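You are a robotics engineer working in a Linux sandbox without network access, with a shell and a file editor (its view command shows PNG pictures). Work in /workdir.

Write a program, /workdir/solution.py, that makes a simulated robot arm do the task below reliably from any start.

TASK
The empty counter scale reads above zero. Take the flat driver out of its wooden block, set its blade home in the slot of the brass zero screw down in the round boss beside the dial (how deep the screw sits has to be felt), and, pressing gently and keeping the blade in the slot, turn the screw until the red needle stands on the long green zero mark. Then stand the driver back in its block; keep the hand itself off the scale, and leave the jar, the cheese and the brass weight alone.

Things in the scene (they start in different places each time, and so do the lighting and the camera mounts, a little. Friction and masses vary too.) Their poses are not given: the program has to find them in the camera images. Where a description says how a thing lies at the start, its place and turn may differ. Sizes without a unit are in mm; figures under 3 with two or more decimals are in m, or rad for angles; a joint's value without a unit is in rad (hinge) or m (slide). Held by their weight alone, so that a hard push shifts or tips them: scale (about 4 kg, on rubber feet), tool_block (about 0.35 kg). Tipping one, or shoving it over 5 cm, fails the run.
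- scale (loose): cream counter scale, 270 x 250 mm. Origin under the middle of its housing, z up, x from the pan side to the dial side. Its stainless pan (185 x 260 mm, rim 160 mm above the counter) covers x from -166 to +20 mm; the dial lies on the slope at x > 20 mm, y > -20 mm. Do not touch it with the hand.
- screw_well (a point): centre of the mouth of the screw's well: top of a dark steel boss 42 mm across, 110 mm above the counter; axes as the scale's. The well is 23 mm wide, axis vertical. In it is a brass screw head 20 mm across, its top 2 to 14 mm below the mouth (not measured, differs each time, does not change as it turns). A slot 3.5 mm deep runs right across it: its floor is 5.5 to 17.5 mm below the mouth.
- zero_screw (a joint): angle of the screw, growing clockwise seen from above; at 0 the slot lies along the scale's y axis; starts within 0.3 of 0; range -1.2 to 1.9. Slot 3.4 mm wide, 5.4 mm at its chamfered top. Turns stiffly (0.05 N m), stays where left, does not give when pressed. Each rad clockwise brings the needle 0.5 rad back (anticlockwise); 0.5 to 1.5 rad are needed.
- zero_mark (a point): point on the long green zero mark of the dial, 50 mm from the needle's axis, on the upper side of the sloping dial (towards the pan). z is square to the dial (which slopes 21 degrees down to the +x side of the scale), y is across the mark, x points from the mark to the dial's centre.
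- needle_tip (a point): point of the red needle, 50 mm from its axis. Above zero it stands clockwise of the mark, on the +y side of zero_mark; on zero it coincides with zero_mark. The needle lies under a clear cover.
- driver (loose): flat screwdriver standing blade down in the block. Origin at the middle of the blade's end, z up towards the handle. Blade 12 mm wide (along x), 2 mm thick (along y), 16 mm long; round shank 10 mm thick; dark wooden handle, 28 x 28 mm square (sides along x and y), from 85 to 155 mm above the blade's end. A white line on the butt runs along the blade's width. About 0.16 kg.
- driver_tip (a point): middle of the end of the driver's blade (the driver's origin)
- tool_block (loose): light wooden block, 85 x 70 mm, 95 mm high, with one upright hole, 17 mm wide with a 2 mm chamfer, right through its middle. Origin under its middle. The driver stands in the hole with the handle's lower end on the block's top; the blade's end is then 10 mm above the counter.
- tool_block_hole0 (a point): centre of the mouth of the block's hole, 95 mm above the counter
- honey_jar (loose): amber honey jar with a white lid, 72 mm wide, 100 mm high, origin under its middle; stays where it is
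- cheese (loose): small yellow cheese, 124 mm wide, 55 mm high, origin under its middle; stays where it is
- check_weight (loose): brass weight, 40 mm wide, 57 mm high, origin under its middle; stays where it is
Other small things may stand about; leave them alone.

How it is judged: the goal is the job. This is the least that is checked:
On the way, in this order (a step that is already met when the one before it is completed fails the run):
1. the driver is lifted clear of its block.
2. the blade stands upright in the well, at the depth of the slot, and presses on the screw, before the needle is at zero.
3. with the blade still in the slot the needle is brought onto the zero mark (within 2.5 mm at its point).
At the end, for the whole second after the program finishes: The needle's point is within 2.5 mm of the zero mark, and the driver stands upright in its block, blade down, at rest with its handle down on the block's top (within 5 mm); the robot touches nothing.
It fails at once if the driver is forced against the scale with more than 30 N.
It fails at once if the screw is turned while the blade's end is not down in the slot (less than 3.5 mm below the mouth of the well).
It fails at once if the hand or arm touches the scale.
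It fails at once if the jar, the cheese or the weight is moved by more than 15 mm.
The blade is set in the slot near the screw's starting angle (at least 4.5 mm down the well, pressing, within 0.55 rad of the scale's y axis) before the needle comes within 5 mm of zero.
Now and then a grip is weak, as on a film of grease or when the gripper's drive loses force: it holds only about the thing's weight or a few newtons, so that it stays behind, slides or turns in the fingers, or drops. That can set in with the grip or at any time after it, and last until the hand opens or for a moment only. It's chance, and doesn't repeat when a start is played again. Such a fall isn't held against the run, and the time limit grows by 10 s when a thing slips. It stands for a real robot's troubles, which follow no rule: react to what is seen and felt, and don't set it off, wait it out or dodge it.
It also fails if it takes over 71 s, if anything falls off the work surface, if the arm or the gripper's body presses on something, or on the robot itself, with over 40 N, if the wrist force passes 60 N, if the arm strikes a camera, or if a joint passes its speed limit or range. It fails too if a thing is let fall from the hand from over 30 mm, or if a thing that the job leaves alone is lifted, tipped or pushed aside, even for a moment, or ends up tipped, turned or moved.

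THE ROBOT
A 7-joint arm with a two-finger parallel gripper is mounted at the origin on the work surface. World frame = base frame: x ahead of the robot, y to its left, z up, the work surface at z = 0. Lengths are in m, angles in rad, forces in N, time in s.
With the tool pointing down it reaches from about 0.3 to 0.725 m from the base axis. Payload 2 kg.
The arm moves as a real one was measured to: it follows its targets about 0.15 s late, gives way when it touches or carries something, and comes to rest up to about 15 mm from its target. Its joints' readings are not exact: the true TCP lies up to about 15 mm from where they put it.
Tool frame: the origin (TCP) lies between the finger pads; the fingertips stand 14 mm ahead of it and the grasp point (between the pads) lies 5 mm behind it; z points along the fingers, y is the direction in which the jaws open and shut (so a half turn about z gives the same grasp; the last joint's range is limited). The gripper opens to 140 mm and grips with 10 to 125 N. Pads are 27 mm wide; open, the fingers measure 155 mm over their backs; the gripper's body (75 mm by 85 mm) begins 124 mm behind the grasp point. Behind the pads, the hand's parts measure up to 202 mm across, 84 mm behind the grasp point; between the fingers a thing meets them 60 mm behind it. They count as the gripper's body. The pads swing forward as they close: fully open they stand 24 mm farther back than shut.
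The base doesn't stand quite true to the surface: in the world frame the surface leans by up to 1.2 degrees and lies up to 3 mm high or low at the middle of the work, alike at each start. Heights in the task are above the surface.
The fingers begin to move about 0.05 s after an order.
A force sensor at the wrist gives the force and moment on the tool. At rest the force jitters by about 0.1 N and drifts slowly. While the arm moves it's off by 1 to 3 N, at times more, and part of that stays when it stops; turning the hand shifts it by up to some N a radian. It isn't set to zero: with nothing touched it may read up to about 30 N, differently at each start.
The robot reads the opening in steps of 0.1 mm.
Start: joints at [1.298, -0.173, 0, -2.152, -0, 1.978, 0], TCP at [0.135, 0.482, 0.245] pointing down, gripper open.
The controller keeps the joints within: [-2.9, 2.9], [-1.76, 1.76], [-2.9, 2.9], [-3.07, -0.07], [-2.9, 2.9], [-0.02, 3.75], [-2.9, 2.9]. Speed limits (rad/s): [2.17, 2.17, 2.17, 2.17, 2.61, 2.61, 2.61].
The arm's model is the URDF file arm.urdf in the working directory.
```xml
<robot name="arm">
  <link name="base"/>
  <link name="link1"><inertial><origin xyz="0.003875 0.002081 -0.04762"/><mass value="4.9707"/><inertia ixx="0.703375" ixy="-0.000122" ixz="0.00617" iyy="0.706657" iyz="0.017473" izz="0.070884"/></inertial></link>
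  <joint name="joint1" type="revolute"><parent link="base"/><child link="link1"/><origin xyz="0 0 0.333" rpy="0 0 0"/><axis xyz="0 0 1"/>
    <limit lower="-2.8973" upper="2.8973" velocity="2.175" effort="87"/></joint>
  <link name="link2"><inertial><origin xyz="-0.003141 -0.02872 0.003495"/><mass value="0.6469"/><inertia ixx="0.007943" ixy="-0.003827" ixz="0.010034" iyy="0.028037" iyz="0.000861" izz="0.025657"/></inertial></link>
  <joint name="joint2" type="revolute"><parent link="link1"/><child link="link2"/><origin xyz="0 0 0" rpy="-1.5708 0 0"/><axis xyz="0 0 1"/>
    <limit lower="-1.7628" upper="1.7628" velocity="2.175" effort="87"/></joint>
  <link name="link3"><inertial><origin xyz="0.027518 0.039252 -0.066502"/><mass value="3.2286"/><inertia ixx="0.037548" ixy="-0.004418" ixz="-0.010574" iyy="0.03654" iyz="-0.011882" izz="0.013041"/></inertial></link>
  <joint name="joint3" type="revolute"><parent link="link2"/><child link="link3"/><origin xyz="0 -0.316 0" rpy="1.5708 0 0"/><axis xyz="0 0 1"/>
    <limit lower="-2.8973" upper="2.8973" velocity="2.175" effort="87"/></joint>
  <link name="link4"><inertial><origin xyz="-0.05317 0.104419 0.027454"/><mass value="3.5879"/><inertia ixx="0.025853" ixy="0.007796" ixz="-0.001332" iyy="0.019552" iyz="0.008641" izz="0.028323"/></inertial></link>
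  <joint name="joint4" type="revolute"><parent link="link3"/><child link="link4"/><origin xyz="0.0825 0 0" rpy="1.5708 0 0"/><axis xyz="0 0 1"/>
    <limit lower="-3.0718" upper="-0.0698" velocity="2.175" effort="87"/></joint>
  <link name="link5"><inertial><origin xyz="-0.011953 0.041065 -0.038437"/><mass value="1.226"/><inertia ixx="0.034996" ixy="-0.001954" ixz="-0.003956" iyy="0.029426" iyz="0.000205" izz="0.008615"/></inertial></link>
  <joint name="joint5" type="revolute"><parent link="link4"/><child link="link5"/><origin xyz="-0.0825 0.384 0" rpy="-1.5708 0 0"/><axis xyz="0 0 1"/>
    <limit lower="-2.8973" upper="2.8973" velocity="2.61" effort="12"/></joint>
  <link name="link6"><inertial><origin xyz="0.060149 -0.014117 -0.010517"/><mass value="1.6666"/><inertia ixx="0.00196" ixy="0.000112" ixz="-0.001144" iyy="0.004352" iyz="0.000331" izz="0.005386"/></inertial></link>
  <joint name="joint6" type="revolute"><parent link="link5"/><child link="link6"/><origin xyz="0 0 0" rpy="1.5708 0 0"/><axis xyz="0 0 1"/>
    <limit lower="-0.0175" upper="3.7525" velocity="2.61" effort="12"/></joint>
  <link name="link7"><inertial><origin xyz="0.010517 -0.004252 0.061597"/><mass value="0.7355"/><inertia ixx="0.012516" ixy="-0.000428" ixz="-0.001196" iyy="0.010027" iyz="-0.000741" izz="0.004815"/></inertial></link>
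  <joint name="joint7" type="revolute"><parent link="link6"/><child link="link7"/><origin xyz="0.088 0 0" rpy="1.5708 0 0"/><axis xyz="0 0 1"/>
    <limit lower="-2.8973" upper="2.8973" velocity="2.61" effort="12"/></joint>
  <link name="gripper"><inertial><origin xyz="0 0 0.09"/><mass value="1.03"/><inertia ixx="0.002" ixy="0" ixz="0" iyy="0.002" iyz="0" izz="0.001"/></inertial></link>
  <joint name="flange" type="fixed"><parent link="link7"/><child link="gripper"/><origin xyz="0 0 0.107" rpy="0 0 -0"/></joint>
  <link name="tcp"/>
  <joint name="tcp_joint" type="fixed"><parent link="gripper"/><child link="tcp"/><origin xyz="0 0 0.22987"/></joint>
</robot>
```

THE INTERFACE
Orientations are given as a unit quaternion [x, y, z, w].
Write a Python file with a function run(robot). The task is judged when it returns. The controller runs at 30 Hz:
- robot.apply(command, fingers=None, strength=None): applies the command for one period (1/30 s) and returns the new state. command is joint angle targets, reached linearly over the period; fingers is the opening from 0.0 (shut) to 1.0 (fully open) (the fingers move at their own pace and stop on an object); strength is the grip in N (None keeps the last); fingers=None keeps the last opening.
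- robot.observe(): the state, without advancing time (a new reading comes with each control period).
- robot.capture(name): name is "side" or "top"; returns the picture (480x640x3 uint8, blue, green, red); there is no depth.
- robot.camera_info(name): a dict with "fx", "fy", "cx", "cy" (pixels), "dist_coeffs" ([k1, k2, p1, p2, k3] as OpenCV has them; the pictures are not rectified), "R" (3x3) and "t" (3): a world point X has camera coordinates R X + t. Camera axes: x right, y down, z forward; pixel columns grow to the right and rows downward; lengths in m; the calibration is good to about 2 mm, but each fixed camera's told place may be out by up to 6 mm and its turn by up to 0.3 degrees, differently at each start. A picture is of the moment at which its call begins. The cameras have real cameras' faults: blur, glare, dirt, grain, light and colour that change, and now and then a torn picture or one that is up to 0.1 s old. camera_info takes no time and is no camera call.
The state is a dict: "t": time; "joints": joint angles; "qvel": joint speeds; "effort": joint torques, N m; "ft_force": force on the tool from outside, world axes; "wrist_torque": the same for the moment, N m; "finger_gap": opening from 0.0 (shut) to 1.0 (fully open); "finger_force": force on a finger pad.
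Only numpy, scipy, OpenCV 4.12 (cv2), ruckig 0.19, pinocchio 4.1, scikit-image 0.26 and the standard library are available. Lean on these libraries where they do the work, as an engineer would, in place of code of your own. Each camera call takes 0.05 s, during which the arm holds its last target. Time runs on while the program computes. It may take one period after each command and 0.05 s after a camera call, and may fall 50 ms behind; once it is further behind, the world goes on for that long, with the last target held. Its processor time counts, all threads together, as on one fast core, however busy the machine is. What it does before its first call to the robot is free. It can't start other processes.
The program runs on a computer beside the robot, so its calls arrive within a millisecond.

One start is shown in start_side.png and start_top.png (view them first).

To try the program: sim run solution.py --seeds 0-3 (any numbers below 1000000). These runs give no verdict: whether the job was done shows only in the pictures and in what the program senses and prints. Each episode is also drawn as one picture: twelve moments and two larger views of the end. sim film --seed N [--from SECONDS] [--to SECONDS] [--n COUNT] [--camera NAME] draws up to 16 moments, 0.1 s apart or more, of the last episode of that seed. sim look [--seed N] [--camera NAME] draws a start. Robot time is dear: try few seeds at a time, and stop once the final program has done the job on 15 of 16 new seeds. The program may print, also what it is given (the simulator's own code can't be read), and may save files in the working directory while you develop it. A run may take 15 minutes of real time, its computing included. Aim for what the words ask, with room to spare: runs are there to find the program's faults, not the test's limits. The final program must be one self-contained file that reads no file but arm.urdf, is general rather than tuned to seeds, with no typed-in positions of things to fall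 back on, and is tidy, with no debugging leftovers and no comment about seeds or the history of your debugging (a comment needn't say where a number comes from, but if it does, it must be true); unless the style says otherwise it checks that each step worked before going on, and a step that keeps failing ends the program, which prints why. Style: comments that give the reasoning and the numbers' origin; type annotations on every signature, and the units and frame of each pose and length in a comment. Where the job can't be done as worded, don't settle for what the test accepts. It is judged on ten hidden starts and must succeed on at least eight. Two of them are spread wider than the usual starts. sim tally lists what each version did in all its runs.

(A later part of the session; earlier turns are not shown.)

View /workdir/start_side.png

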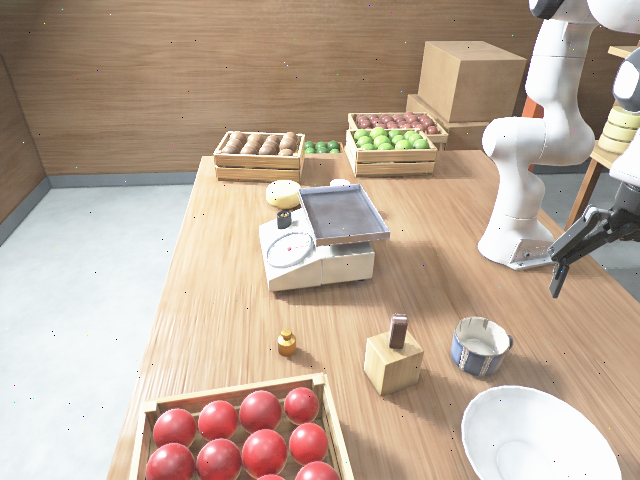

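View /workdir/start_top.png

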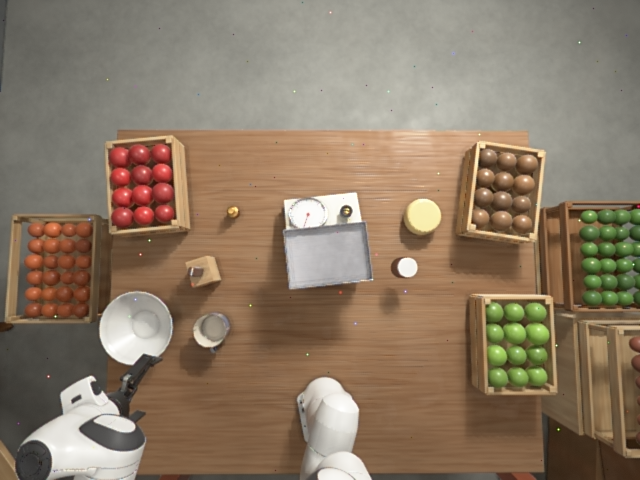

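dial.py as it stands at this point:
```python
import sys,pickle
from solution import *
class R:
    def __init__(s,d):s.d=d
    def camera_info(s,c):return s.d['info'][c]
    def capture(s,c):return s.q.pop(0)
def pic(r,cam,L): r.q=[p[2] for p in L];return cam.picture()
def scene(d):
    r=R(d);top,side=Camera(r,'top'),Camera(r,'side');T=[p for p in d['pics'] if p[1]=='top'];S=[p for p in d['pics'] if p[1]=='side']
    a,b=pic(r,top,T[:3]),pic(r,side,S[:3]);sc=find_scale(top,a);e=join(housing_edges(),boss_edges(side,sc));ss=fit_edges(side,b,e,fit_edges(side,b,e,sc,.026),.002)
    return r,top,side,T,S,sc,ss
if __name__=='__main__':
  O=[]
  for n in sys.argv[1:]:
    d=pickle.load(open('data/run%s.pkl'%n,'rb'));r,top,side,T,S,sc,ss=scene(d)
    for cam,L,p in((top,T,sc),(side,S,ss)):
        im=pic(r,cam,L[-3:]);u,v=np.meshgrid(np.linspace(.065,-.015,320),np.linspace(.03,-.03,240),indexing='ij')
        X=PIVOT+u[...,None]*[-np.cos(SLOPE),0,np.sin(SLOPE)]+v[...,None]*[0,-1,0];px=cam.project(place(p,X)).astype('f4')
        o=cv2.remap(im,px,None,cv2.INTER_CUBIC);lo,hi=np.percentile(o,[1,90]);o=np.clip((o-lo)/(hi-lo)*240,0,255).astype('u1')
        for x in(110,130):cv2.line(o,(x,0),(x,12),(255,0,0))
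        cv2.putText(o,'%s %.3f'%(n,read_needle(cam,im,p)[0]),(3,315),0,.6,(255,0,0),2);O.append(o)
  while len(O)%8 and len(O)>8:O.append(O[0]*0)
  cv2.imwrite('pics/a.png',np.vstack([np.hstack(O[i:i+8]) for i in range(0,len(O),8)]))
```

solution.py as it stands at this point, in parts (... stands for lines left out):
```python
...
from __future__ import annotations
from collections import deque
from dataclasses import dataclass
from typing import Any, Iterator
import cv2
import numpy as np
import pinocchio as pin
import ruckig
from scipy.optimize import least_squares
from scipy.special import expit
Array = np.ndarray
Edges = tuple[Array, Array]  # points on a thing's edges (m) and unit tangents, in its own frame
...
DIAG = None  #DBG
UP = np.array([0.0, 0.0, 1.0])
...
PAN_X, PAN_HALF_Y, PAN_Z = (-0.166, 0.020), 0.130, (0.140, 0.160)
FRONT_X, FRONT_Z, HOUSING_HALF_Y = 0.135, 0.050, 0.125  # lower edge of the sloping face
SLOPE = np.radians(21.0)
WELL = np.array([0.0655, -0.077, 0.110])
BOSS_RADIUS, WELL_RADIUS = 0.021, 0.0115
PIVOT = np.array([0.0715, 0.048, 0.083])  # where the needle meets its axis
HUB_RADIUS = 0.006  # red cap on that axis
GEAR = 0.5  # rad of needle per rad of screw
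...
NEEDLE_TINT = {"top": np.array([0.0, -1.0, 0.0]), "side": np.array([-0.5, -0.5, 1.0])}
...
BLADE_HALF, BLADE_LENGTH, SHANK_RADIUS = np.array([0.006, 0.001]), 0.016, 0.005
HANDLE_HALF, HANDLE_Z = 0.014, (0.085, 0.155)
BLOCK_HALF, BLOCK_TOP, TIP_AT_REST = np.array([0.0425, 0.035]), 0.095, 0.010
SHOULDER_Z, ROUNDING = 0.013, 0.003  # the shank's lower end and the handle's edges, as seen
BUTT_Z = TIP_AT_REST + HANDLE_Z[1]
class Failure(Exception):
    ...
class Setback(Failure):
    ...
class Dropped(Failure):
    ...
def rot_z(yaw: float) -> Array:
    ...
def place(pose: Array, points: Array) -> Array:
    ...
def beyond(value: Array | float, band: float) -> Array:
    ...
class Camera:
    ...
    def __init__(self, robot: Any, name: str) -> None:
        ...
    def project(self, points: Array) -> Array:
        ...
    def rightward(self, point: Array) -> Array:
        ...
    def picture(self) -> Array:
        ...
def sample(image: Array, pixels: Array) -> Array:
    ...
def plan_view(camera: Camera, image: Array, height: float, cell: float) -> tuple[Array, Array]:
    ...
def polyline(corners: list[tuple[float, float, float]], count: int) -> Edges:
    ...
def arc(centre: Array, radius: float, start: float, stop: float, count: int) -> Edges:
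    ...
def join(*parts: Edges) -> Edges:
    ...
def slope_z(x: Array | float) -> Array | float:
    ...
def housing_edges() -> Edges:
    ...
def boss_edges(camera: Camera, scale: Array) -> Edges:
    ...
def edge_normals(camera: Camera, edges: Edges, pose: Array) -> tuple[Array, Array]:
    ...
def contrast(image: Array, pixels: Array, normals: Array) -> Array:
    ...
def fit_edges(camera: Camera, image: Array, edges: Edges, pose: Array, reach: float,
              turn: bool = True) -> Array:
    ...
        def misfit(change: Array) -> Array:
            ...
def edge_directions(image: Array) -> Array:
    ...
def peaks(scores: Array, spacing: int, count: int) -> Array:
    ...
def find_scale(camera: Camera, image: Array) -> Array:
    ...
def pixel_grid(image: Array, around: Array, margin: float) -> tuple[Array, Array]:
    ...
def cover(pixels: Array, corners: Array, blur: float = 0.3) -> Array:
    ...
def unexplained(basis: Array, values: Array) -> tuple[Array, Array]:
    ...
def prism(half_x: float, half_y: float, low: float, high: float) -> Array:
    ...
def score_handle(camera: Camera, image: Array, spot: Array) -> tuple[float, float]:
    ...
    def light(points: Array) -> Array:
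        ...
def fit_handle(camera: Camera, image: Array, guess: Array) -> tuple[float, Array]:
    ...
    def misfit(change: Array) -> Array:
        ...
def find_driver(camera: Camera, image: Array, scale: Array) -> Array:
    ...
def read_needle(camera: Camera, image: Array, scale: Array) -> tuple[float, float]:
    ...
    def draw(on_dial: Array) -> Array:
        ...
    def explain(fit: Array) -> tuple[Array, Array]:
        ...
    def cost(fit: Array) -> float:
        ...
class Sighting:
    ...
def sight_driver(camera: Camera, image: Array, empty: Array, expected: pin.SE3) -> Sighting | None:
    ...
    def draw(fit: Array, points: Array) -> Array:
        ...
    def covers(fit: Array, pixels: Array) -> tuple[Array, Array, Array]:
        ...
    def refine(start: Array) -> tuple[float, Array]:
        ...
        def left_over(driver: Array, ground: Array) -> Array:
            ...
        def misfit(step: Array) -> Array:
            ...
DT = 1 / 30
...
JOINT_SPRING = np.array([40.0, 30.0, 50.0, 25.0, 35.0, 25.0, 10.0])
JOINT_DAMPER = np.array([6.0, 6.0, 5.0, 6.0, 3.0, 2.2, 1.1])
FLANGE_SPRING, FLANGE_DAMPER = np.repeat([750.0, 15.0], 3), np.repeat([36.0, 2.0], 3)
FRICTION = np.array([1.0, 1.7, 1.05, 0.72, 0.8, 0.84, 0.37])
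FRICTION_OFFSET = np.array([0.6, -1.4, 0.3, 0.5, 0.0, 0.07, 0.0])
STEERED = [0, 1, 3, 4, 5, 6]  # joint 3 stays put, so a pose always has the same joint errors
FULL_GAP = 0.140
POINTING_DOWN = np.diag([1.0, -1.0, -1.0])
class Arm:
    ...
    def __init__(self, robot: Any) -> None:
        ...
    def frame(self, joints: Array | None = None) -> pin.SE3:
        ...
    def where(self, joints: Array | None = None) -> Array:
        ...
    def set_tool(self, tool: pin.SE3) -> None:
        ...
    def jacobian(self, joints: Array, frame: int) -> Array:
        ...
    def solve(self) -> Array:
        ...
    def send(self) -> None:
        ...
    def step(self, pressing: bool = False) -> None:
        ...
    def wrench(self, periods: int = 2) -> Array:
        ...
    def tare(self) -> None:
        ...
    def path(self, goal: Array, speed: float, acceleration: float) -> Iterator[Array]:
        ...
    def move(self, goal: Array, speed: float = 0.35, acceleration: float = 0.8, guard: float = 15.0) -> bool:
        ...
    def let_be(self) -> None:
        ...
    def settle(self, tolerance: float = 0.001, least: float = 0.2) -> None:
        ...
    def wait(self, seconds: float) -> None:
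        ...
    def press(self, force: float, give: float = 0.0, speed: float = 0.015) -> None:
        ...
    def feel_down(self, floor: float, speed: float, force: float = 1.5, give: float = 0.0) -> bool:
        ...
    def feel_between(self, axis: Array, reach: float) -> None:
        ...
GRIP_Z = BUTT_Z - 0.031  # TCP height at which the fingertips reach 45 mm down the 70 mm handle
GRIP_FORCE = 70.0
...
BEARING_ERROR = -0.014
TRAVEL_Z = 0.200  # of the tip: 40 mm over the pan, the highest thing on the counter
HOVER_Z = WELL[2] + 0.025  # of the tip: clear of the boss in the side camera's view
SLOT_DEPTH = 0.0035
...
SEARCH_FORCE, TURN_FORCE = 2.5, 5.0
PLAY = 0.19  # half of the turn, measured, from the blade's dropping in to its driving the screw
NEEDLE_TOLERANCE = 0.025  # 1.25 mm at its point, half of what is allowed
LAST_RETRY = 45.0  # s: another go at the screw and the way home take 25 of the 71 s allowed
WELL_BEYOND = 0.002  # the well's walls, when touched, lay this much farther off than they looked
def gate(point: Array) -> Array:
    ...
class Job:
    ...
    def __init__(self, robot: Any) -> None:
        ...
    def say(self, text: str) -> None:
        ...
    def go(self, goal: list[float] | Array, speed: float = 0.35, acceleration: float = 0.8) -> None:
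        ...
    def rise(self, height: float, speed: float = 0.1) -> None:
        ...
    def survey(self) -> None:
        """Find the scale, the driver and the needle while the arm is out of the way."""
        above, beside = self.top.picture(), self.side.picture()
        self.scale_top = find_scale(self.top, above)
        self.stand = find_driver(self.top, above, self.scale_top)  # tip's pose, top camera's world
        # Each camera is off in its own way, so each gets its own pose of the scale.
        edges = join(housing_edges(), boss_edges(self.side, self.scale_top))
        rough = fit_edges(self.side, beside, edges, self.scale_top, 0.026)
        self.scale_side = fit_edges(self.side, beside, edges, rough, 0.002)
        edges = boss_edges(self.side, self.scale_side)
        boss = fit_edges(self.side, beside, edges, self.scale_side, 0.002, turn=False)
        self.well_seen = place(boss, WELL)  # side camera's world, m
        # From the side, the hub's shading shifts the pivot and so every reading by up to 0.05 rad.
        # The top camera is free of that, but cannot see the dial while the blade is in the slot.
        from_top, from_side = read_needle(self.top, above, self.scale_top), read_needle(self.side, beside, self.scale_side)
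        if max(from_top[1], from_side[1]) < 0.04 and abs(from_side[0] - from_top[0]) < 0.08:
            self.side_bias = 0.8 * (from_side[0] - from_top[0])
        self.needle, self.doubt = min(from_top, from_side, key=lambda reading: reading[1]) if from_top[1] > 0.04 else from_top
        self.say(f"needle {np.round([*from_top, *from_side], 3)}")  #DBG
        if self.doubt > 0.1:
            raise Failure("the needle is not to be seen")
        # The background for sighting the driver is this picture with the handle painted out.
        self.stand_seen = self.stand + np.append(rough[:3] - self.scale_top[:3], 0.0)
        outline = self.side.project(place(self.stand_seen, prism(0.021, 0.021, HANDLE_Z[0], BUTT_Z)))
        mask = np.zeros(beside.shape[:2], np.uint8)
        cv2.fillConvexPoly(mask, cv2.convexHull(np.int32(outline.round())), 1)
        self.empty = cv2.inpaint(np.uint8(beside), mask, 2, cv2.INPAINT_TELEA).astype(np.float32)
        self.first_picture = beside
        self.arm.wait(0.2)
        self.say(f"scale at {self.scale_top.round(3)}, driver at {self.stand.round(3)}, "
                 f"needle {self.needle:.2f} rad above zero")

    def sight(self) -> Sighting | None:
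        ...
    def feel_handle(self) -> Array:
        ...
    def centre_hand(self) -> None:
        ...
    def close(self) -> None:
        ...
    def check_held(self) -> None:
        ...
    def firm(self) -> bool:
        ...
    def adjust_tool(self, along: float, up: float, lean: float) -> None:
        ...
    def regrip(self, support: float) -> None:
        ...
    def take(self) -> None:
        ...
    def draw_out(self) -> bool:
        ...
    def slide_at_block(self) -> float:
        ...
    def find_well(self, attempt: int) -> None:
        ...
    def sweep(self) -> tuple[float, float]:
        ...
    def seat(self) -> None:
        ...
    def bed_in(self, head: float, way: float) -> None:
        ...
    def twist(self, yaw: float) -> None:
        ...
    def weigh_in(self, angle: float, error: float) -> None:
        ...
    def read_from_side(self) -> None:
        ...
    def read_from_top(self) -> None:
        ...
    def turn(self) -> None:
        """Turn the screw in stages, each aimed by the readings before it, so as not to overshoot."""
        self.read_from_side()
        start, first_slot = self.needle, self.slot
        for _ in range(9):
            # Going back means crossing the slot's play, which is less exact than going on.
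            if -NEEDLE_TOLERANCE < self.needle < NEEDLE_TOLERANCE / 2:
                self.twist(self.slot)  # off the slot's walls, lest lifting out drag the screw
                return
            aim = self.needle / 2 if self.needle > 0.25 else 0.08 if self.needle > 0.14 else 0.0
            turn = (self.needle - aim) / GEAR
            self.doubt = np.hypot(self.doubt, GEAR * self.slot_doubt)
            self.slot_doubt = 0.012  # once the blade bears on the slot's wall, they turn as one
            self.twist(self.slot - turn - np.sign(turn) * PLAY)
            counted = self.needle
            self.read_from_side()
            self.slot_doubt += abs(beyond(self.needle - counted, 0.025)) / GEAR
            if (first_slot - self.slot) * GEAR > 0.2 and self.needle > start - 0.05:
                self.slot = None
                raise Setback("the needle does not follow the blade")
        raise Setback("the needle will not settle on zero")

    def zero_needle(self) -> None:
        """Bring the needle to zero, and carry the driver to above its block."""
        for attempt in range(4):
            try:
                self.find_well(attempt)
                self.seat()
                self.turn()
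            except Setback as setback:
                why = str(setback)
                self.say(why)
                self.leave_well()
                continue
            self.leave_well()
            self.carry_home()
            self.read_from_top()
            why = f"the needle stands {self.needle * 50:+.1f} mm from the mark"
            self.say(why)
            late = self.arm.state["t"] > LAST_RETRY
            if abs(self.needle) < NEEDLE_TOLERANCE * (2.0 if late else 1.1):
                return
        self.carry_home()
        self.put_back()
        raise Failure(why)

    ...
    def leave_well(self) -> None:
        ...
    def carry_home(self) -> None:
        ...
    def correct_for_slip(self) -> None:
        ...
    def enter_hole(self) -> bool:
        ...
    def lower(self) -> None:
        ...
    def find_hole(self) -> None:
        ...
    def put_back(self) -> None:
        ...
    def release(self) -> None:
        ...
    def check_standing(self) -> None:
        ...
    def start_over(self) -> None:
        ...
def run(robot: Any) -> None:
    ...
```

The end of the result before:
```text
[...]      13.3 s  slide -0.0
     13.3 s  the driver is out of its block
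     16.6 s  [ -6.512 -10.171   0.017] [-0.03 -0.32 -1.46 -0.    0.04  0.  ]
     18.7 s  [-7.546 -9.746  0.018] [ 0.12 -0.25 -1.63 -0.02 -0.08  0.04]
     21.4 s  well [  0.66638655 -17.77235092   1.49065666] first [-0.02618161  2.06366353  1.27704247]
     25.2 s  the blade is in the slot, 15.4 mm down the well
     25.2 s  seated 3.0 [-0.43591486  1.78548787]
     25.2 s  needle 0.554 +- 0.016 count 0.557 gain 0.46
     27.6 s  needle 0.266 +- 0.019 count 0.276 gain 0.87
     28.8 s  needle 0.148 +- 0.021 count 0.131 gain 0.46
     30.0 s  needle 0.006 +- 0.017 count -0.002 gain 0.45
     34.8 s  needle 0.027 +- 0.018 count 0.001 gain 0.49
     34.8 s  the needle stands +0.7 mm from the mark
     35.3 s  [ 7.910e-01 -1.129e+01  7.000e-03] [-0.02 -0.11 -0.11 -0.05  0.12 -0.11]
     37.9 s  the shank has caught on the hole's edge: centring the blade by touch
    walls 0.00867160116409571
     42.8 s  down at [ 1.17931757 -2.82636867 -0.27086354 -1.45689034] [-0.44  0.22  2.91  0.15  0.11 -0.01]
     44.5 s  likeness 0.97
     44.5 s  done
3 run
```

```bash
cd /workdir; export OMP_NUM_THREADS=1 OPENBLAS_NUM_THREADS=1; cat > t9.py <<'E'
from dial import *
d=pickle.load(open('data/run104.pkl','rb'));r,top,side,T,S,sc,ss=scene(d);O=[]
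for k in(0,3,12,18):
    im=pic(r,side,S[k:k+3]);u=side.project(place(ss,PIVOT)).astype(int);c=im[u[1]-12:u[1]+12,u[0]-8:u[0]+24]
    red=np.clip((c@NEEDLE_TINT['side'])*8+40,0,255);O.append(cv2.resize(np.vstack([c,np.dstack([red]*3)]).astype('u1'),None,fx=14,fy=14,interpolation=cv2.INTER_NEAREST))
cv2.imwrite('pics/a.png',np.hstack(O))
E
python3 t9.py
```

View /workdir/pics/a.png

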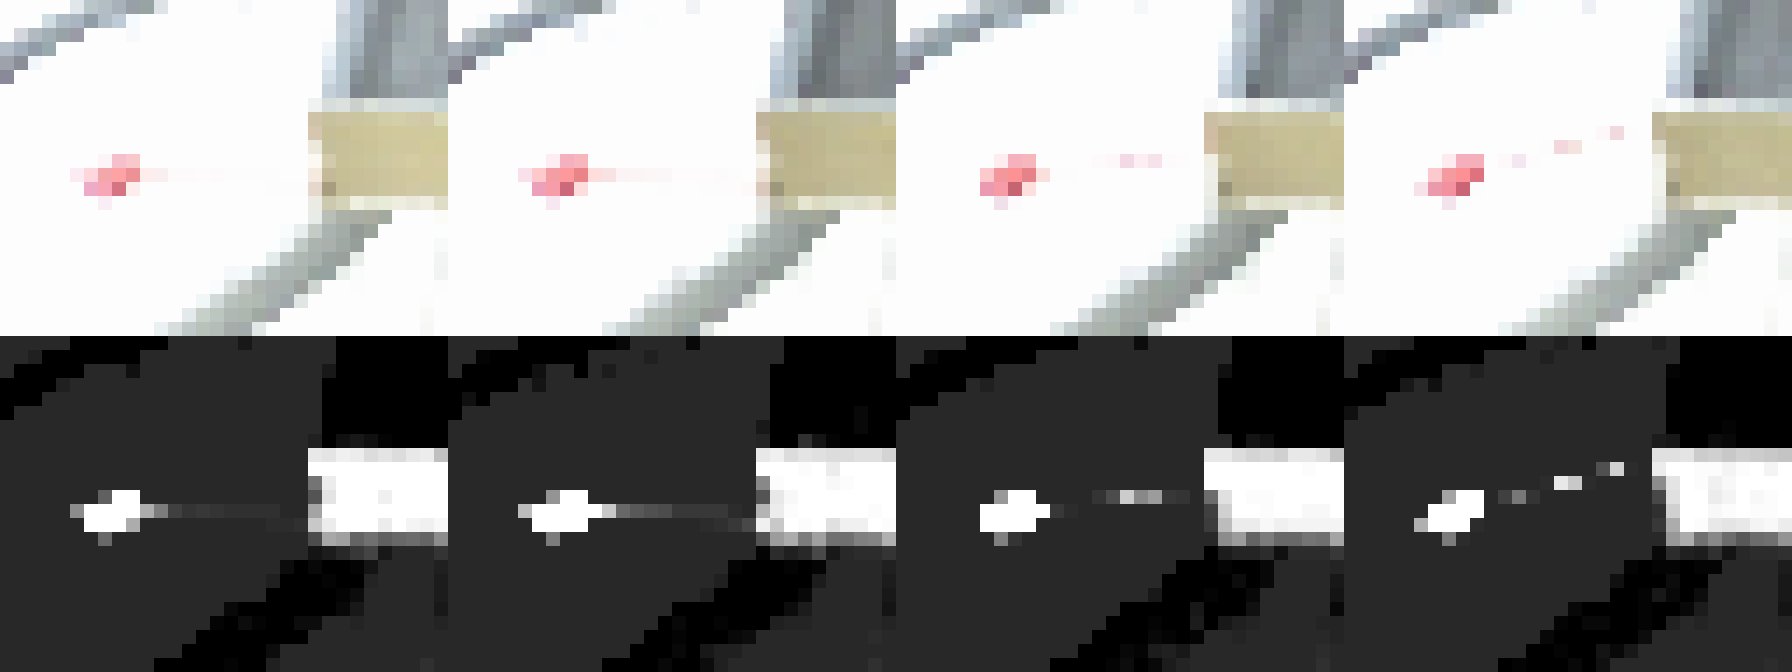

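```bash
cd /workdir; python3 - <<'E'
def rep(s,a,b):
    assert a in s,a
    return s.replace(a,b)
s=open('p3.py').read()
s=rep(s,'''        self.read_from_side()
        start, first_slot''','''        start, first_slot''')
s=rep(s,'''                self.seat()
''','''                self.seat()
                if attempt:
                    self.read_from_side()  # the count may have been upset on the way
''')
s=rep(s,"abs(from_side[0] - from_top[0]) < 0.08","abs(from_side[0] - from_top[0]) < 0.055")
open('p3.py','w').write(s)
E
cat p1.py p2.py p3.py | grep -v '#DBG' > solution.py; awk 'length>100{n++}END{print n, NR}' solution.py; sed -n '/^# -* the job/,$p' solution.py; which black ruff pyflakes
```

```text
33 1233
# ---------------------------------------------------------------------------------- the job

GRIP_Z = BUTT_Z - 0.031  # TCP height at which the fingertips reach 45 mm down the 70 mm handle
GRIP_FORCE = 70.0
# By the joints' readings the jaws found the handle this far round the base from where the top
# camera saw it (mean of 19 starts). Allowing for it only leaves the open jaws more room.
BEARING_ERROR = -0.014
TRAVEL_Z = 0.200  # of the tip: 40 mm over the pan, the highest thing on the counter
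HOVER_Z = WELL[2] + 0.025  # of the tip: clear of the boss in the side camera's view
SLOT_DEPTH = 0.0035
# Light while searching, so that the chamfer cannot turn the screw; firmer once in the slot.
SEARCH_FORCE, TURN_FORCE = 2.5, 5.0
PLAY = 0.19  # half of the turn, measured, from the blade's dropping in to its driving the screw
NEEDLE_TOLERANCE = 0.025  # 1.25 mm at its point, half of what is allowed
LAST_RETRY = 45.0  # s: another go at the screw and the way home take 25 of the 71 s allowed
WELL_BEYOND = 0.002  # the well's walls, when touched, lay this much farther off than they looked


def gate(point: Array) -> Array:
    """The place at travel height (world, m) from which to go down to `point`. The arm reaches
    less far when high, so it lies nearer the base if the point is far out."""
    return np.append(point[:2] * min(1.0, 0.68 / np.linalg.norm(point[:2])), TRAVEL_Z)


class Job:
    """The steps of the task and what they learn for one another."""

    def __init__(self, robot: Any) -> None:
        self.arm = Arm(robot)
        self.top, self.side = Camera(robot, "top"), Camera(robot, "side")
        self.aside = self.arm.pose.copy()  # a pose of the TCP that blocks neither camera's view
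        self.bare_hand = self.arm.tool
        self.slot: float | None = None  # yaw of the slot in the arm's world, once it was felt
        self.slot_doubt = 0.0  # standard error of that, rad
        self.needle, self.doubt = 0.0, 1.0  # the needle's angle above zero and its standard error
        self.side_bias = 0.0  # what the side camera reads the needle too high by, rad

    def say(self, text: str) -> None:
        """Report progress."""
        print(f"{self.arm.state['t']:5.1f} s  {text}")

    def go(self, goal: list[float] | Array, speed: float = 0.35, acceleration: float = 0.8) -> None:
        """Move to the pose `goal` through free space (m/s, m/s^2)."""
        if not self.arm.move(np.array(goal), speed, acceleration):
            raise Failure("something is in the way")

    def rise(self, height: float, speed: float = 0.1) -> None:
        """Move straight up to z = `height` (m) at `speed` m/s."""
        x, y, z, yaw = self.arm.pose
        self.go([x, y, max(z, height), yaw], speed, 0.3)

    # ---- looking

    def survey(self) -> None:
        """Find the scale, the driver and the needle while the arm is out of the way."""
        above, beside = self.top.picture(), self.side.picture()
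        self.scale_top = find_scale(self.top, above)
        self.stand = find_driver(self.top, above, self.scale_top)  # tip's pose, top camera's world
        # Each camera is off in its own way, so each gets its own pose of the scale.
        edges = join(housing_edges(), boss_edges(self.side, self.scale_top))
        rough = fit_edges(self.side, beside, edges, self.scale_top, 0.026)
        self.scale_side = fit_edges(self.side, beside, edges, rough, 0.002)
        edges = boss_edges(self.side, self.scale_side)
        boss = fit_edges(self.side, beside, edges, self.scale_side, 0.002, turn=False)
        self.well_seen = place(boss, WELL)  # side camera's world, m
        # From the side, the hub's shading shifts the pivot and so every reading by up to 0.05 rad.
        # The top camera is free of that, but cannot see the dial while the blade is in the slot.
        from_top, from_side = read_needle(self.top, above, self.scale_top), read_needle(self.side, beside, self.scale_side)
        if max(from_top[1], from_side[1]) < 0.04 and abs(from_side[0] - from_top[0]) < 0.055:
            self.side_bias = 0.8 * (from_side[0] - from_top[0])
        self.needle, self.doubt = min(from_top, from_side, key=lambda reading: reading[1]) if from_top[1] > 0.04 else from_top
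        if self.doubt > 0.1:
            raise Failure("the needle is not to be seen")
        # The background for sighting the driver is this picture with the handle painted out.
        self.stand_seen = self.stand + np.append(rough[:3] - self.scale_top[:3], 0.0)
        outline = self.side.project(place(self.stand_seen, prism(0.021, 0.021, HANDLE_Z[0], BUTT_Z)))
        mask = np.zeros(beside.shape[:2], np.uint8)
        cv2.fillConvexPoly(mask, cv2.convexHull(np.int32(outline.round())), 1)
        self.empty = cv2.inpaint(np.uint8(beside), mask, 2, cv2.INPAINT_TELEA).astype(np.float32)
        self.first_picture = beside
        self.arm.wait(0.2)
        self.say(f"scale at {self.scale_top.round(3)}, driver at {self.stand.round(3)}, "
                 f"needle {self.needle:.2f} rad above zero")

    def sight(self) -> Sighting | None:
        """Come to rest and look at the held driver."""
        self.arm.settle(0.002)
        self.arm.wait(0.1)  # a picture may be this old
        self.check_held()
        seen = sight_driver(self.side, self.side.picture(), self.empty, self.arm.frame())
        return seen

    # ---- the grip

    def feel_handle(self) -> Array:
        """Close the jaws slowly until one meets the handle; return where its middle lies on the
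        jaws' line (x, y in the arm's world, m)."""
        arm = self.arm
        arm.wait(0.2)
        arm.tare()
        here = arm.where()
        jaws = rot_z(here[3])[:, 1]
        touch, push = None, 0.0
        while arm.gap > 0.018:
            arm.gap -= 0.045 * DT
            arm.send()
            gap = arm.state["finger_gap"] * FULL_GAP
            # Half a newton shows better as a moment about the wrist (N m) than as a force.
            moment = np.cross(UP, arm.wrench(1)[3:]) @ jaws
            if touch is None and (arm.state["finger_force"] > 0.005 or abs(moment) > 0.1):
                touch = gap
            if touch is not None:
                push += moment  # the handle gives way in jerks, so one reading may not tell the side
                if abs(push) > 0.15 or gap < 2 * HANDLE_HALF + 0.001:
                    arm.gap = touch + 0.006
                    return here[:2] + np.sign(push) * max(touch / 2 - HANDLE_HALF, 0.0) * jaws[:2]
        raise Setback("the jaws do not find the handle")

    def centre_hand(self) -> None:
        """Put the open jaws about the standing handle and centre them by touch, along each of its
        sides in turn: a sideways push of 2 N would tip the block."""
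        arm = self.arm
        (x, y, _), yaw = rot_z(BEARING_ERROR) @ self.stand[:3], self.stand[3]
        arm.gap = 0.084  # 28 mm to spare on each side, for the camera's and the arm's errors
        self.go([x, y, BUTT_Z + 0.07, yaw + np.pi / 2])
        arm.settle(0.003, 0.1)
        if not arm.move(np.array([x, y, GRIP_Z, yaw + np.pi / 2]), 0.12, 0.5, guard=8.0):
            raise Setback("the fingers came down on something")
        for gap in (0.076, 0.040):
            arm.settle(0.0015)
            middle = self.feel_handle()
            arm.gap = max(arm.gap, gap)
            self.go([*middle, GRIP_Z, yaw], 0.05, 0.2)
        arm.settle(0.0007)

    def close(self) -> None:
        """Shut the jaws on the handle, gently first, so that it can square itself between them."""
        arm = self.arm
        arm.gap, arm.strength = 0.0, 15.0
        arm.wait(0.3)
        arm.strength = GRIP_FORCE
        arm.wait(0.2)

    def check_held(self) -> None:
        """The jaws shut if the driver has dropped out of them."""
        if self.arm.state["finger_gap"] * FULL_GAP < 0.018:
            raise Dropped("the driver is no longer in the hand")

    def firm(self) -> bool:
        """Whether the jaws bear on the handle with about the force asked for."""
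        state = self.arm.state
        return 0.022 < state["finger_gap"] * FULL_GAP < 0.032 and state["finger_force"] > 0.75 * GRIP_FORCE

    def adjust_tool(self, along: float, up: float, lean: float) -> None:
        """The tip is `along` m further along the blade's width and `up` m higher in the hand than
        thought, and the driver leans by `lean` rad that way. The jaws allow nothing else."""
        change = pin.SE3(pin.exp3(np.array([0.0, lean, 0.0])), np.array([along, 0.0, up]))
        self.arm.set_tool(self.arm.tool * change)

    def regrip(self, support: float) -> None:
        """Take a fresh hold while the blade stands on something at z = `support` (arm's world, m).
        The jaws open just enough to let go, and so still keep the driver from toppling."""
        arm = self.arm
        self.say("the grip is slipping: taking a fresh hold")
        arm.let_be()
        arm.settle()
        arm.gap = 2 * HANDLE_HALF + 0.007
        arm.wait(0.2)
        self.adjust_tool(0.0, support - arm.where()[2], 0.0)
        slid = arm.tool.translation[2] - (GRIP_Z - TIP_AT_REST)
        if abs(slid) > 0.008:
            self.go(arm.pose - slid * np.eye(4)[2], 0.1, 0.5)
            self.adjust_tool(0.0, slid, 0.0)
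        self.close()
        self.check_held()

    def take(self) -> None:
        """Grip the standing driver, draw it straight out of its block, and check that it came."""
        arm = self.arm
        self.close()
        arm.set_tool(pin.SE3(POINTING_DOWN, (arm.where()[2] - TIP_AT_REST) * UP))
        self.hole = arm.where()  # pose of the tip at rest in the block, arm's world
        for _ in range(3):
            if self.draw_out():
                self.seen_at_block = self.sight()
                slid = self.slide_at_block()
                if self.firm() and abs(slid) < 0.011:
                    self.say("the driver is out of its block")
                    return
                self.adjust_tool(0.0, slid, 0.0)
                self.find_hole()
            self.lower()
            self.regrip(TIP_AT_REST)
        raise Setback("the jaws get no firm hold of the handle")

    def draw_out(self) -> bool:
        """Lift the driver to travel height. Returns False, with the shank still in the hole, if
        the grip fails early on the way."""
        arm = self.arm
        above = np.append(gate(self.hole), self.hole[3])
        # Straight up as far as the arm reaches, in case the driver hangs lower than thought.
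        height = max(TRAVEL_Z - 1.2 * np.linalg.norm(above[:2] - self.hole[:2]), BLOCK_TOP + 0.015)
        for arm.pose in arm.path(np.array([*self.hole[:2], height, self.hole[3]]), 0.15, 0.3):
            arm.step()
            if arm.pose[2] < BLOCK_TOP - 0.035 and not self.firm():
                arm.let_be()
                arm.settle(0.002)
                self.check_held()
                return False
        self.go(above, 0.15, 0.3)
        return True

    def slide_at_block(self) -> float:
        """How much higher in the hand (m) the driver is seen than it was gripped, to within about
        5 mm. What is farther off looks higher too, so the known error in place is taken out."""
        if self.seen_at_block is None:
            return 0.0
        ray = self.arm.pose[:3] - self.side.position
        farther = (self.stand_seen - self.hole)[:2] @ ray[:2] / (ray[:2] @ ray[:2])
        return self.seen_at_block.up + farther * ray[2]

    # ---- the screw

    def find_well(self, attempt: int) -> None:
        """Find the tip in the hand, and the mouth of the well in the arm's world."""
        arm = self.arm
        right = self.side.rightward(self.well_seen)
        away = np.cross(UP, right)
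        # The top camera is off here about as much as it proved to be at the block.
        guess = place(self.scale_top, WELL) + np.append(self.hole[:2] - self.stand[:2], 0.0)
        # A later attempt looks against another background and touches another spot.
        hover = guess + (HOVER_Z - WELL[2]) * UP - 0.008 * attempt * right
        face_on = np.arctan2(-right[1], -right[0])
        if arm.pose[2] > TRAVEL_Z - 0.01:
            self.go([*gate(guess), face_on])
        if not arm.move(np.append(hover, face_on), 0.12, 0.5, guard=8.0):
            self.rise(arm.pose[2] + 0.02)
            self.adjust_tool(0.0, -0.025, 0.0)
            raise Setback("the blade met the scale early, so the driver must have slid down")
        broad, tip = self.sight(), arm.where()[:3]
        self.go([*hover, face_on + np.pi / 2])
        narrow = self.sight()
        if broad is None or narrow is None:
            raise Setback("the driver is not to be seen over the well")
        # Edge on, the jaws keep the driver on the hand's axis, so what is off is the arm or the
        # camera. What is off besides when face on is the driver's seat in the hand.
        self.adjust_tool(narrow.right - broad.right, 0.0, narrow.lean - broad.lean)
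        # That puts the well on a line in the arm's world: the camera's line of sight through it.
        on_line = self.well_seen - narrow.right * right - broad.up * UP + WELL_BEYOND * away
        ray = tip - self.side.position
        ray /= ray @ away
        # The top camera hints at the place on that line, and so does the well's known height,
        # unless the two disagree so much that the driver must have slid in the fingers.
        by_place, by_height = (guess - on_line) @ away, (WELL[2] - on_line[2]) / ray[2]
        along = by_place if abs(by_place - by_height) > 0.022 else (by_place + by_height) / 2
        well = on_line + ray * (along + (0.0, 0.010, -0.010)[attempt % 3])
        # Touching the boss's rim gives its height, and so the place on that line. There the rim
        # runs along the line of sight, so the blade can hardly miss it.
        rim = well + (BOSS_RADIUS + WELL_RADIUS) / 2 * right
        self.rise(rim[2] + 0.014)
        self.go([*rim[:2], rim[2] + 0.014, self.sweep()[0]], 0.1, 0.3)
        arm.settle(0.002)
        arm.tare()
        if not arm.feel_down(rim[2] - 0.015, 0.02):
            raise Setback("the blade does not find the boss")
        for _ in range(6):
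            arm.press(2.0)
        self.well = on_line + ray * (arm.where()[2] - on_line[2]) / ray[2]
        self.rise(self.well[2] + 0.005, 0.05)

    def sweep(self) -> tuple[float, float]:
        """Yaws (rad) between which the blade is turned to find the slot. The first is so far off
        that the blade lands on the head: only a drop from there tells that it is in the slot."""
        if self.slot is not None:
            return self.slot + 0.55, self.slot - 0.3
        across = (self.scale_top[3] + self.scale_side[3]) / 2 + np.pi / 2
        return across + 0.65, across - 0.35  # the screw starts within 0.3 rad of that axis

    def seat(self) -> None:
        """Land the blade on the screw's head, then turn and sway it until it drops in the slot."""
        arm = self.arm
        first, last = self.sweep()
        self.go([*self.well[:2], self.well[2] + 0.004, first], 0.05, 0.2)
        arm.settle(0.0007)
        arm.tare()
        landed = arm.feel_down(self.well[2] - 0.020, 0.015)
        for _ in range(8):
            arm.press(SEARCH_FORCE)
        head = arm.where()[2]
        if not landed or head < self.well[2] - 0.019:
            self.regrip(head)
            raise Setback("the blade sinks deeper than the screw can lie")
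        if head > self.well[2] - 0.0008:
            raise Setback("the blade came down on the boss, not in the well")
        if not self.firm():
            self.regrip(head)
            for _ in range(12):
                arm.press(SEARCH_FORCE)
            head = arm.where()[2]
        periods = round((first - last) / 0.3 / DT)  # 0.3 rad/s leaves it time to drop
        for yaws, sway in ((np.linspace(first, last, periods), 0.0015),
                           (np.linspace(last, first, periods), 0.0035)):
            for period, yaw in enumerate(yaws):
                swing = sway * np.sin(2 * np.pi * 1.2 * period * DT)  # across the blade, at 1.2 Hz
                arm.pose[:2], arm.pose[3] = self.well[:2] + swing * rot_z(yaw)[:2, 1], yaw
                if not self.firm():
                    self.regrip(head)
                    raise Setback("the grip failed during the search for the slot")
                arm.press(SEARCH_FORCE)
                if head - arm.where()[2] > 0.6 * SLOT_DEPTH:
                    self.bed_in(head, np.sign(yaws[-1] - yaws[0]))
                    return
        raise Setback("the blade does not find the slot")

    def bed_in(self, head: float, way: float) -> None:
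        """Press the blade home; check that it stands a slot's depth below `head` (z, m). `way` is
        the sign of the turn with which it was found."""
        arm = self.arm
        arm.pose[:2] = arm.where()[:2]
        for _ in range(12):
            arm.press(TURN_FORCE, 0.004)
        self.floor, yaw = arm.where()[2:]
        if head - self.floor > SLOT_DEPTH + 0.002:
            self.regrip(head)
            raise Setback("the blade seemed to sink deeper than the slot")
        self.say(f"the blade is in the slot, {(self.well[2] - self.floor) * 1e3:.1f} mm down the well")
        if self.slot is None or abs(yaw + way * PLAY - self.slot) > PLAY:
            self.slot = yaw + way * PLAY
            self.slot_doubt = 0.1

    def twist(self, yaw: float) -> None:
        """Turn the seated blade to `yaw` (rad), pressing gently and following the screw sideways,
        and keep count of where that leaves the slot and the needle. Stops short after a slip."""
        arm = self.arm
        rest = 6  # periods for the arm to catch up
        while rest:
            left = yaw - arm.pose[3]
            rest -= abs(left) < 1e-6
            arm.pose[3] += np.sign(left) * min(abs(left), DT * np.clip(4 * abs(left), 0.1, 0.6))
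            arm.press(TURN_FORCE, 0.004)
            _, _, height, blade = arm.where()
            if height > self.floor + 0.0015:
                raise Setback("the blade is climbing out of the slot")
            # The slot's floor does not give, so a hand that sinks is sliding down the handle.
            if height < self.floor - 0.002 or not self.firm():
                self.regrip(self.floor)
                for _ in range(10):
                    arm.press(TURN_FORCE, 0.004)
                self.floor = arm.where()[2]
                self.slot_doubt = 0.2  # the handle may now sit turned in the jaws
                return
            dragged = float(beyond(blade - self.slot, PLAY))
            self.slot += dragged
            self.needle += GEAR * dragged

    def weigh_in(self, angle: float, error: float) -> None:
        """Blend a reading of the needle and its standard error (rad) with the count kept so far.
        Earlier readings matter, as the pan hides more of the needle when it nears zero; but if
        the two disagree, the count has been upset and the reading wins."""
        if abs(angle - self.needle) > 2.5 * np.hypot(error, self.doubt):
            self.doubt = 0.2
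        gain = self.doubt ** 2 / (self.doubt ** 2 + error ** 2)
        self.needle += gain * (angle - self.needle)
        self.doubt *= np.sqrt(1 - gain)

    def read_from_side(self) -> None:
        """Update the needle's angle from the side camera."""
        angle, error = read_needle(self.side, self.side.picture(), self.scale_side)
        self.weigh_in(angle - self.side_bias, error)

    def read_from_top(self) -> None:
        """Update the needle's angle from the top camera, and learn of the side camera's bias."""
        before = self.needle
        self.doubt = max(self.doubt, 0.018)  # that bias is common to all the earlier readings
        self.weigh_in(*read_needle(self.top, self.top.picture(), self.scale_top))
        if abs(before - self.needle) < 0.06:
            self.side_bias += before - self.needle

    def turn(self) -> None:
        """Turn the screw in stages, each aimed by the readings before it, so as not to overshoot."""
        start, first_slot = self.needle, self.slot
        for _ in range(9):
            # Going back means crossing the slot's play, which is less exact than going on.
            if -NEEDLE_TOLERANCE < self.needle < NEEDLE_TOLERANCE / 2:
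                self.twist(self.slot)  # off the slot's walls, lest lifting out drag the screw
                return
            aim = self.needle / 2 if self.needle > 0.25 else 0.08 if self.needle > 0.14 else 0.0
            turn = (self.needle - aim) / GEAR
            self.doubt = np.hypot(self.doubt, GEAR * self.slot_doubt)
            self.slot_doubt = 0.012  # once the blade bears on the slot's wall, they turn as one
            self.twist(self.slot - turn - np.sign(turn) * PLAY)
            counted = self.needle
            self.read_from_side()
            self.slot_doubt += abs(beyond(self.needle - counted, 0.025)) / GEAR
            if (first_slot - self.slot) * GEAR > 0.2 and self.needle > start - 0.05:
                self.slot = None
                raise Setback("the needle does not follow the blade")
        raise Setback("the needle will not settle on zero")

    def zero_needle(self) -> None:
        """Bring the needle to zero, and carry the driver to above its block."""
        for attempt in range(4):
            try:
                self.find_well(attempt)
                self.seat()
                if attempt:
                    self.read_from_side()  # the count may have been upset on the way
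                self.turn()
            except Setback as setback:
                why = str(setback)
                self.say(why)
                self.leave_well()
                continue
            self.leave_well()
            self.carry_home()
            self.read_from_top()
            why = f"the needle stands {self.needle * 50:+.1f} mm from the mark"
            self.say(why)
            late = self.arm.state["t"] > LAST_RETRY
            if abs(self.needle) < NEEDLE_TOLERANCE * (2.0 if late else 1.1):
                return
        self.carry_home()
        self.put_back()
        raise Failure(why)

    # ---- the way home

    def leave_well(self) -> None:
        """Lift the blade straight up, clear of the boss."""
        self.arm.let_be()
        self.rise(max(HOVER_Z, self.arm.pose[2] + 0.005), 0.08)

    def carry_home(self) -> None:
        """Carry the driver over the pan to above its hole."""
        arm = self.arm
        if arm.pose[2] < TRAVEL_Z - 0.01:
            self.go([*gate(arm.pose), arm.pose[3]], 0.2, 0.5)
        self.go([*gate(self.hole), self.hole[3]])
        arm.settle(0.003)

    def correct_for_slip(self) -> None:
        """Above the hole: any change in how the driver looks here since it came out of the block
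        is a shift in the hand."""
        arm = self.arm
        now, then = self.sight(), self.seen_at_block
        if now is not None and then is not None:
            facing = rot_z(self.hole[3])[:, 0] @ self.side.rightward(arm.pose[:3])
            gain = facing / max(facing ** 2, 0.2)  # an edge-on view tells nothing of it
            self.adjust_tool(gain * (now.right - then.right), now.up - then.up, gain * (now.lean - then.lean))

    def enter_hole(self) -> bool:
        """Feel down from just over the block; True once the shank is in the hole."""
        arm = self.arm
        arm.settle(0.0015)
        arm.tare()
        inside = BLOCK_TOP - BLADE_LENGTH - 0.010
        if not arm.feel_down(inside, 0.025, 2.5, 0.006):
            return True
        if arm.pose[2] > BLOCK_TOP - 0.006:
            return False
        self.say("the shank has caught on the hole's edge: centring the blade by touch")
        self.rise(arm.pose[2] + 0.003, 0.05)
        arm.settle()
        arm.feel_between(rot_z(arm.pose[3])[:, 1], 0.010)
        return not arm.feel_down(inside, 0.025, 2.5, 0.006)

    def lower(self) -> None:
        """With the shank in the hole, land the handle softly on the block, yielding sideways so as
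        not to lever it."""
        arm = self.arm
        arm.feel_down(TIP_AT_REST + 0.012, 0.05, 4.0, 0.006)
        arm.feel_down(TIP_AT_REST - 0.012, 0.015, 2.5, 0.006)

    def find_hole(self) -> None:
        """Get the shank into the block's hole, feeling around for that if need be."""
        arm = self.arm
        # The blade goes in if it is within 4 mm along its width and 6 mm across it (m, its frame).
        misses = sorted(((0.006 * i, 0.008 * j, 0.0) for i in range(-2, 3) for j in range(-1, 2)),
                        key=lambda miss: np.hypot(1.5 * miss[0], miss[1]))
        clear = BLOCK_TOP + 0.010
        for miss in misses:
            self.go([*place(self.hole, miss)[:2], clear, self.hole[3]], 0.15, 0.5)
            if self.enter_hole():
                return
            self.say("the blade has missed the hole")
            self.check_held()
            clear = max(arm.pose[2], BLOCK_TOP) + 0.004
            self.rise(clear, 0.05)
        raise Failure("the blade does not find the block's hole")

    def put_back(self) -> None:
        """From above the block, stand the driver in it and let go."""
        self.correct_for_slip()
        self.find_hole()
        self.lower()
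        self.release()

    def release(self) -> None:
        """Open the jaws and lift the empty hand clear of the standing handle."""
        arm = self.arm
        arm.gap = 0.060
        arm.wait(0.3)
        arm.set_tool(self.bare_hand)
        self.rise(BUTT_Z + 0.07, 0.15)

    def check_standing(self) -> None:
        """The handle should look to the side camera as it did at first."""
        self.arm.wait(0.2)
        corners = self.side.project(place(self.stand_seen, prism(0.016, 0.016, 0.100, 0.150)))
        (left, top), (right, bottom) = corners.min(0).astype(int), corners.max(0).astype(int) + 1
        now = self.side.picture()[top - 2:bottom + 2, left - 3:right + 3]
        likeness = cv2.matchTemplate(now, self.first_picture[top:bottom, left:right], cv2.TM_CCOEFF_NORMED).max()
        if likeness < 0.5:
            raise Failure("the driver does not seem to stand in its block")

    def start_over(self) -> None:
        """Take the empty hand out of the cameras' way."""
        self.release()
        self.go(self.aside)
        self.arm.wait(0.2)


def run(robot: Any) -> None:
    """Do the job; if a step keeps failing, stop and say why."""
    job = Job(robot)
    try:
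        for tries_left in (2, 1, 0):
            job.survey()
            try:
                job.centre_hand()
                job.take()
                break
            except (Setback, Dropped) as setback:
                if not tries_left:
                    raise
                job.say(str(setback))
                job.start_over()
        job.zero_needle()
        job.put_back()
        job.check_standing()
        job.say("done")
    except Failure as failure:
        job.say(f"giving up: {failure}")
/bin/pyflakes
which: no black in (/usr/local/sbin:/usr/local/bin:/usr/sbin:/usr/bin:/sbin:/bin)
which: no ruff in (/usr/local/sbin:/usr/local/bin:/usr/sbin:/usr/bin:/sbin:/bin)
```

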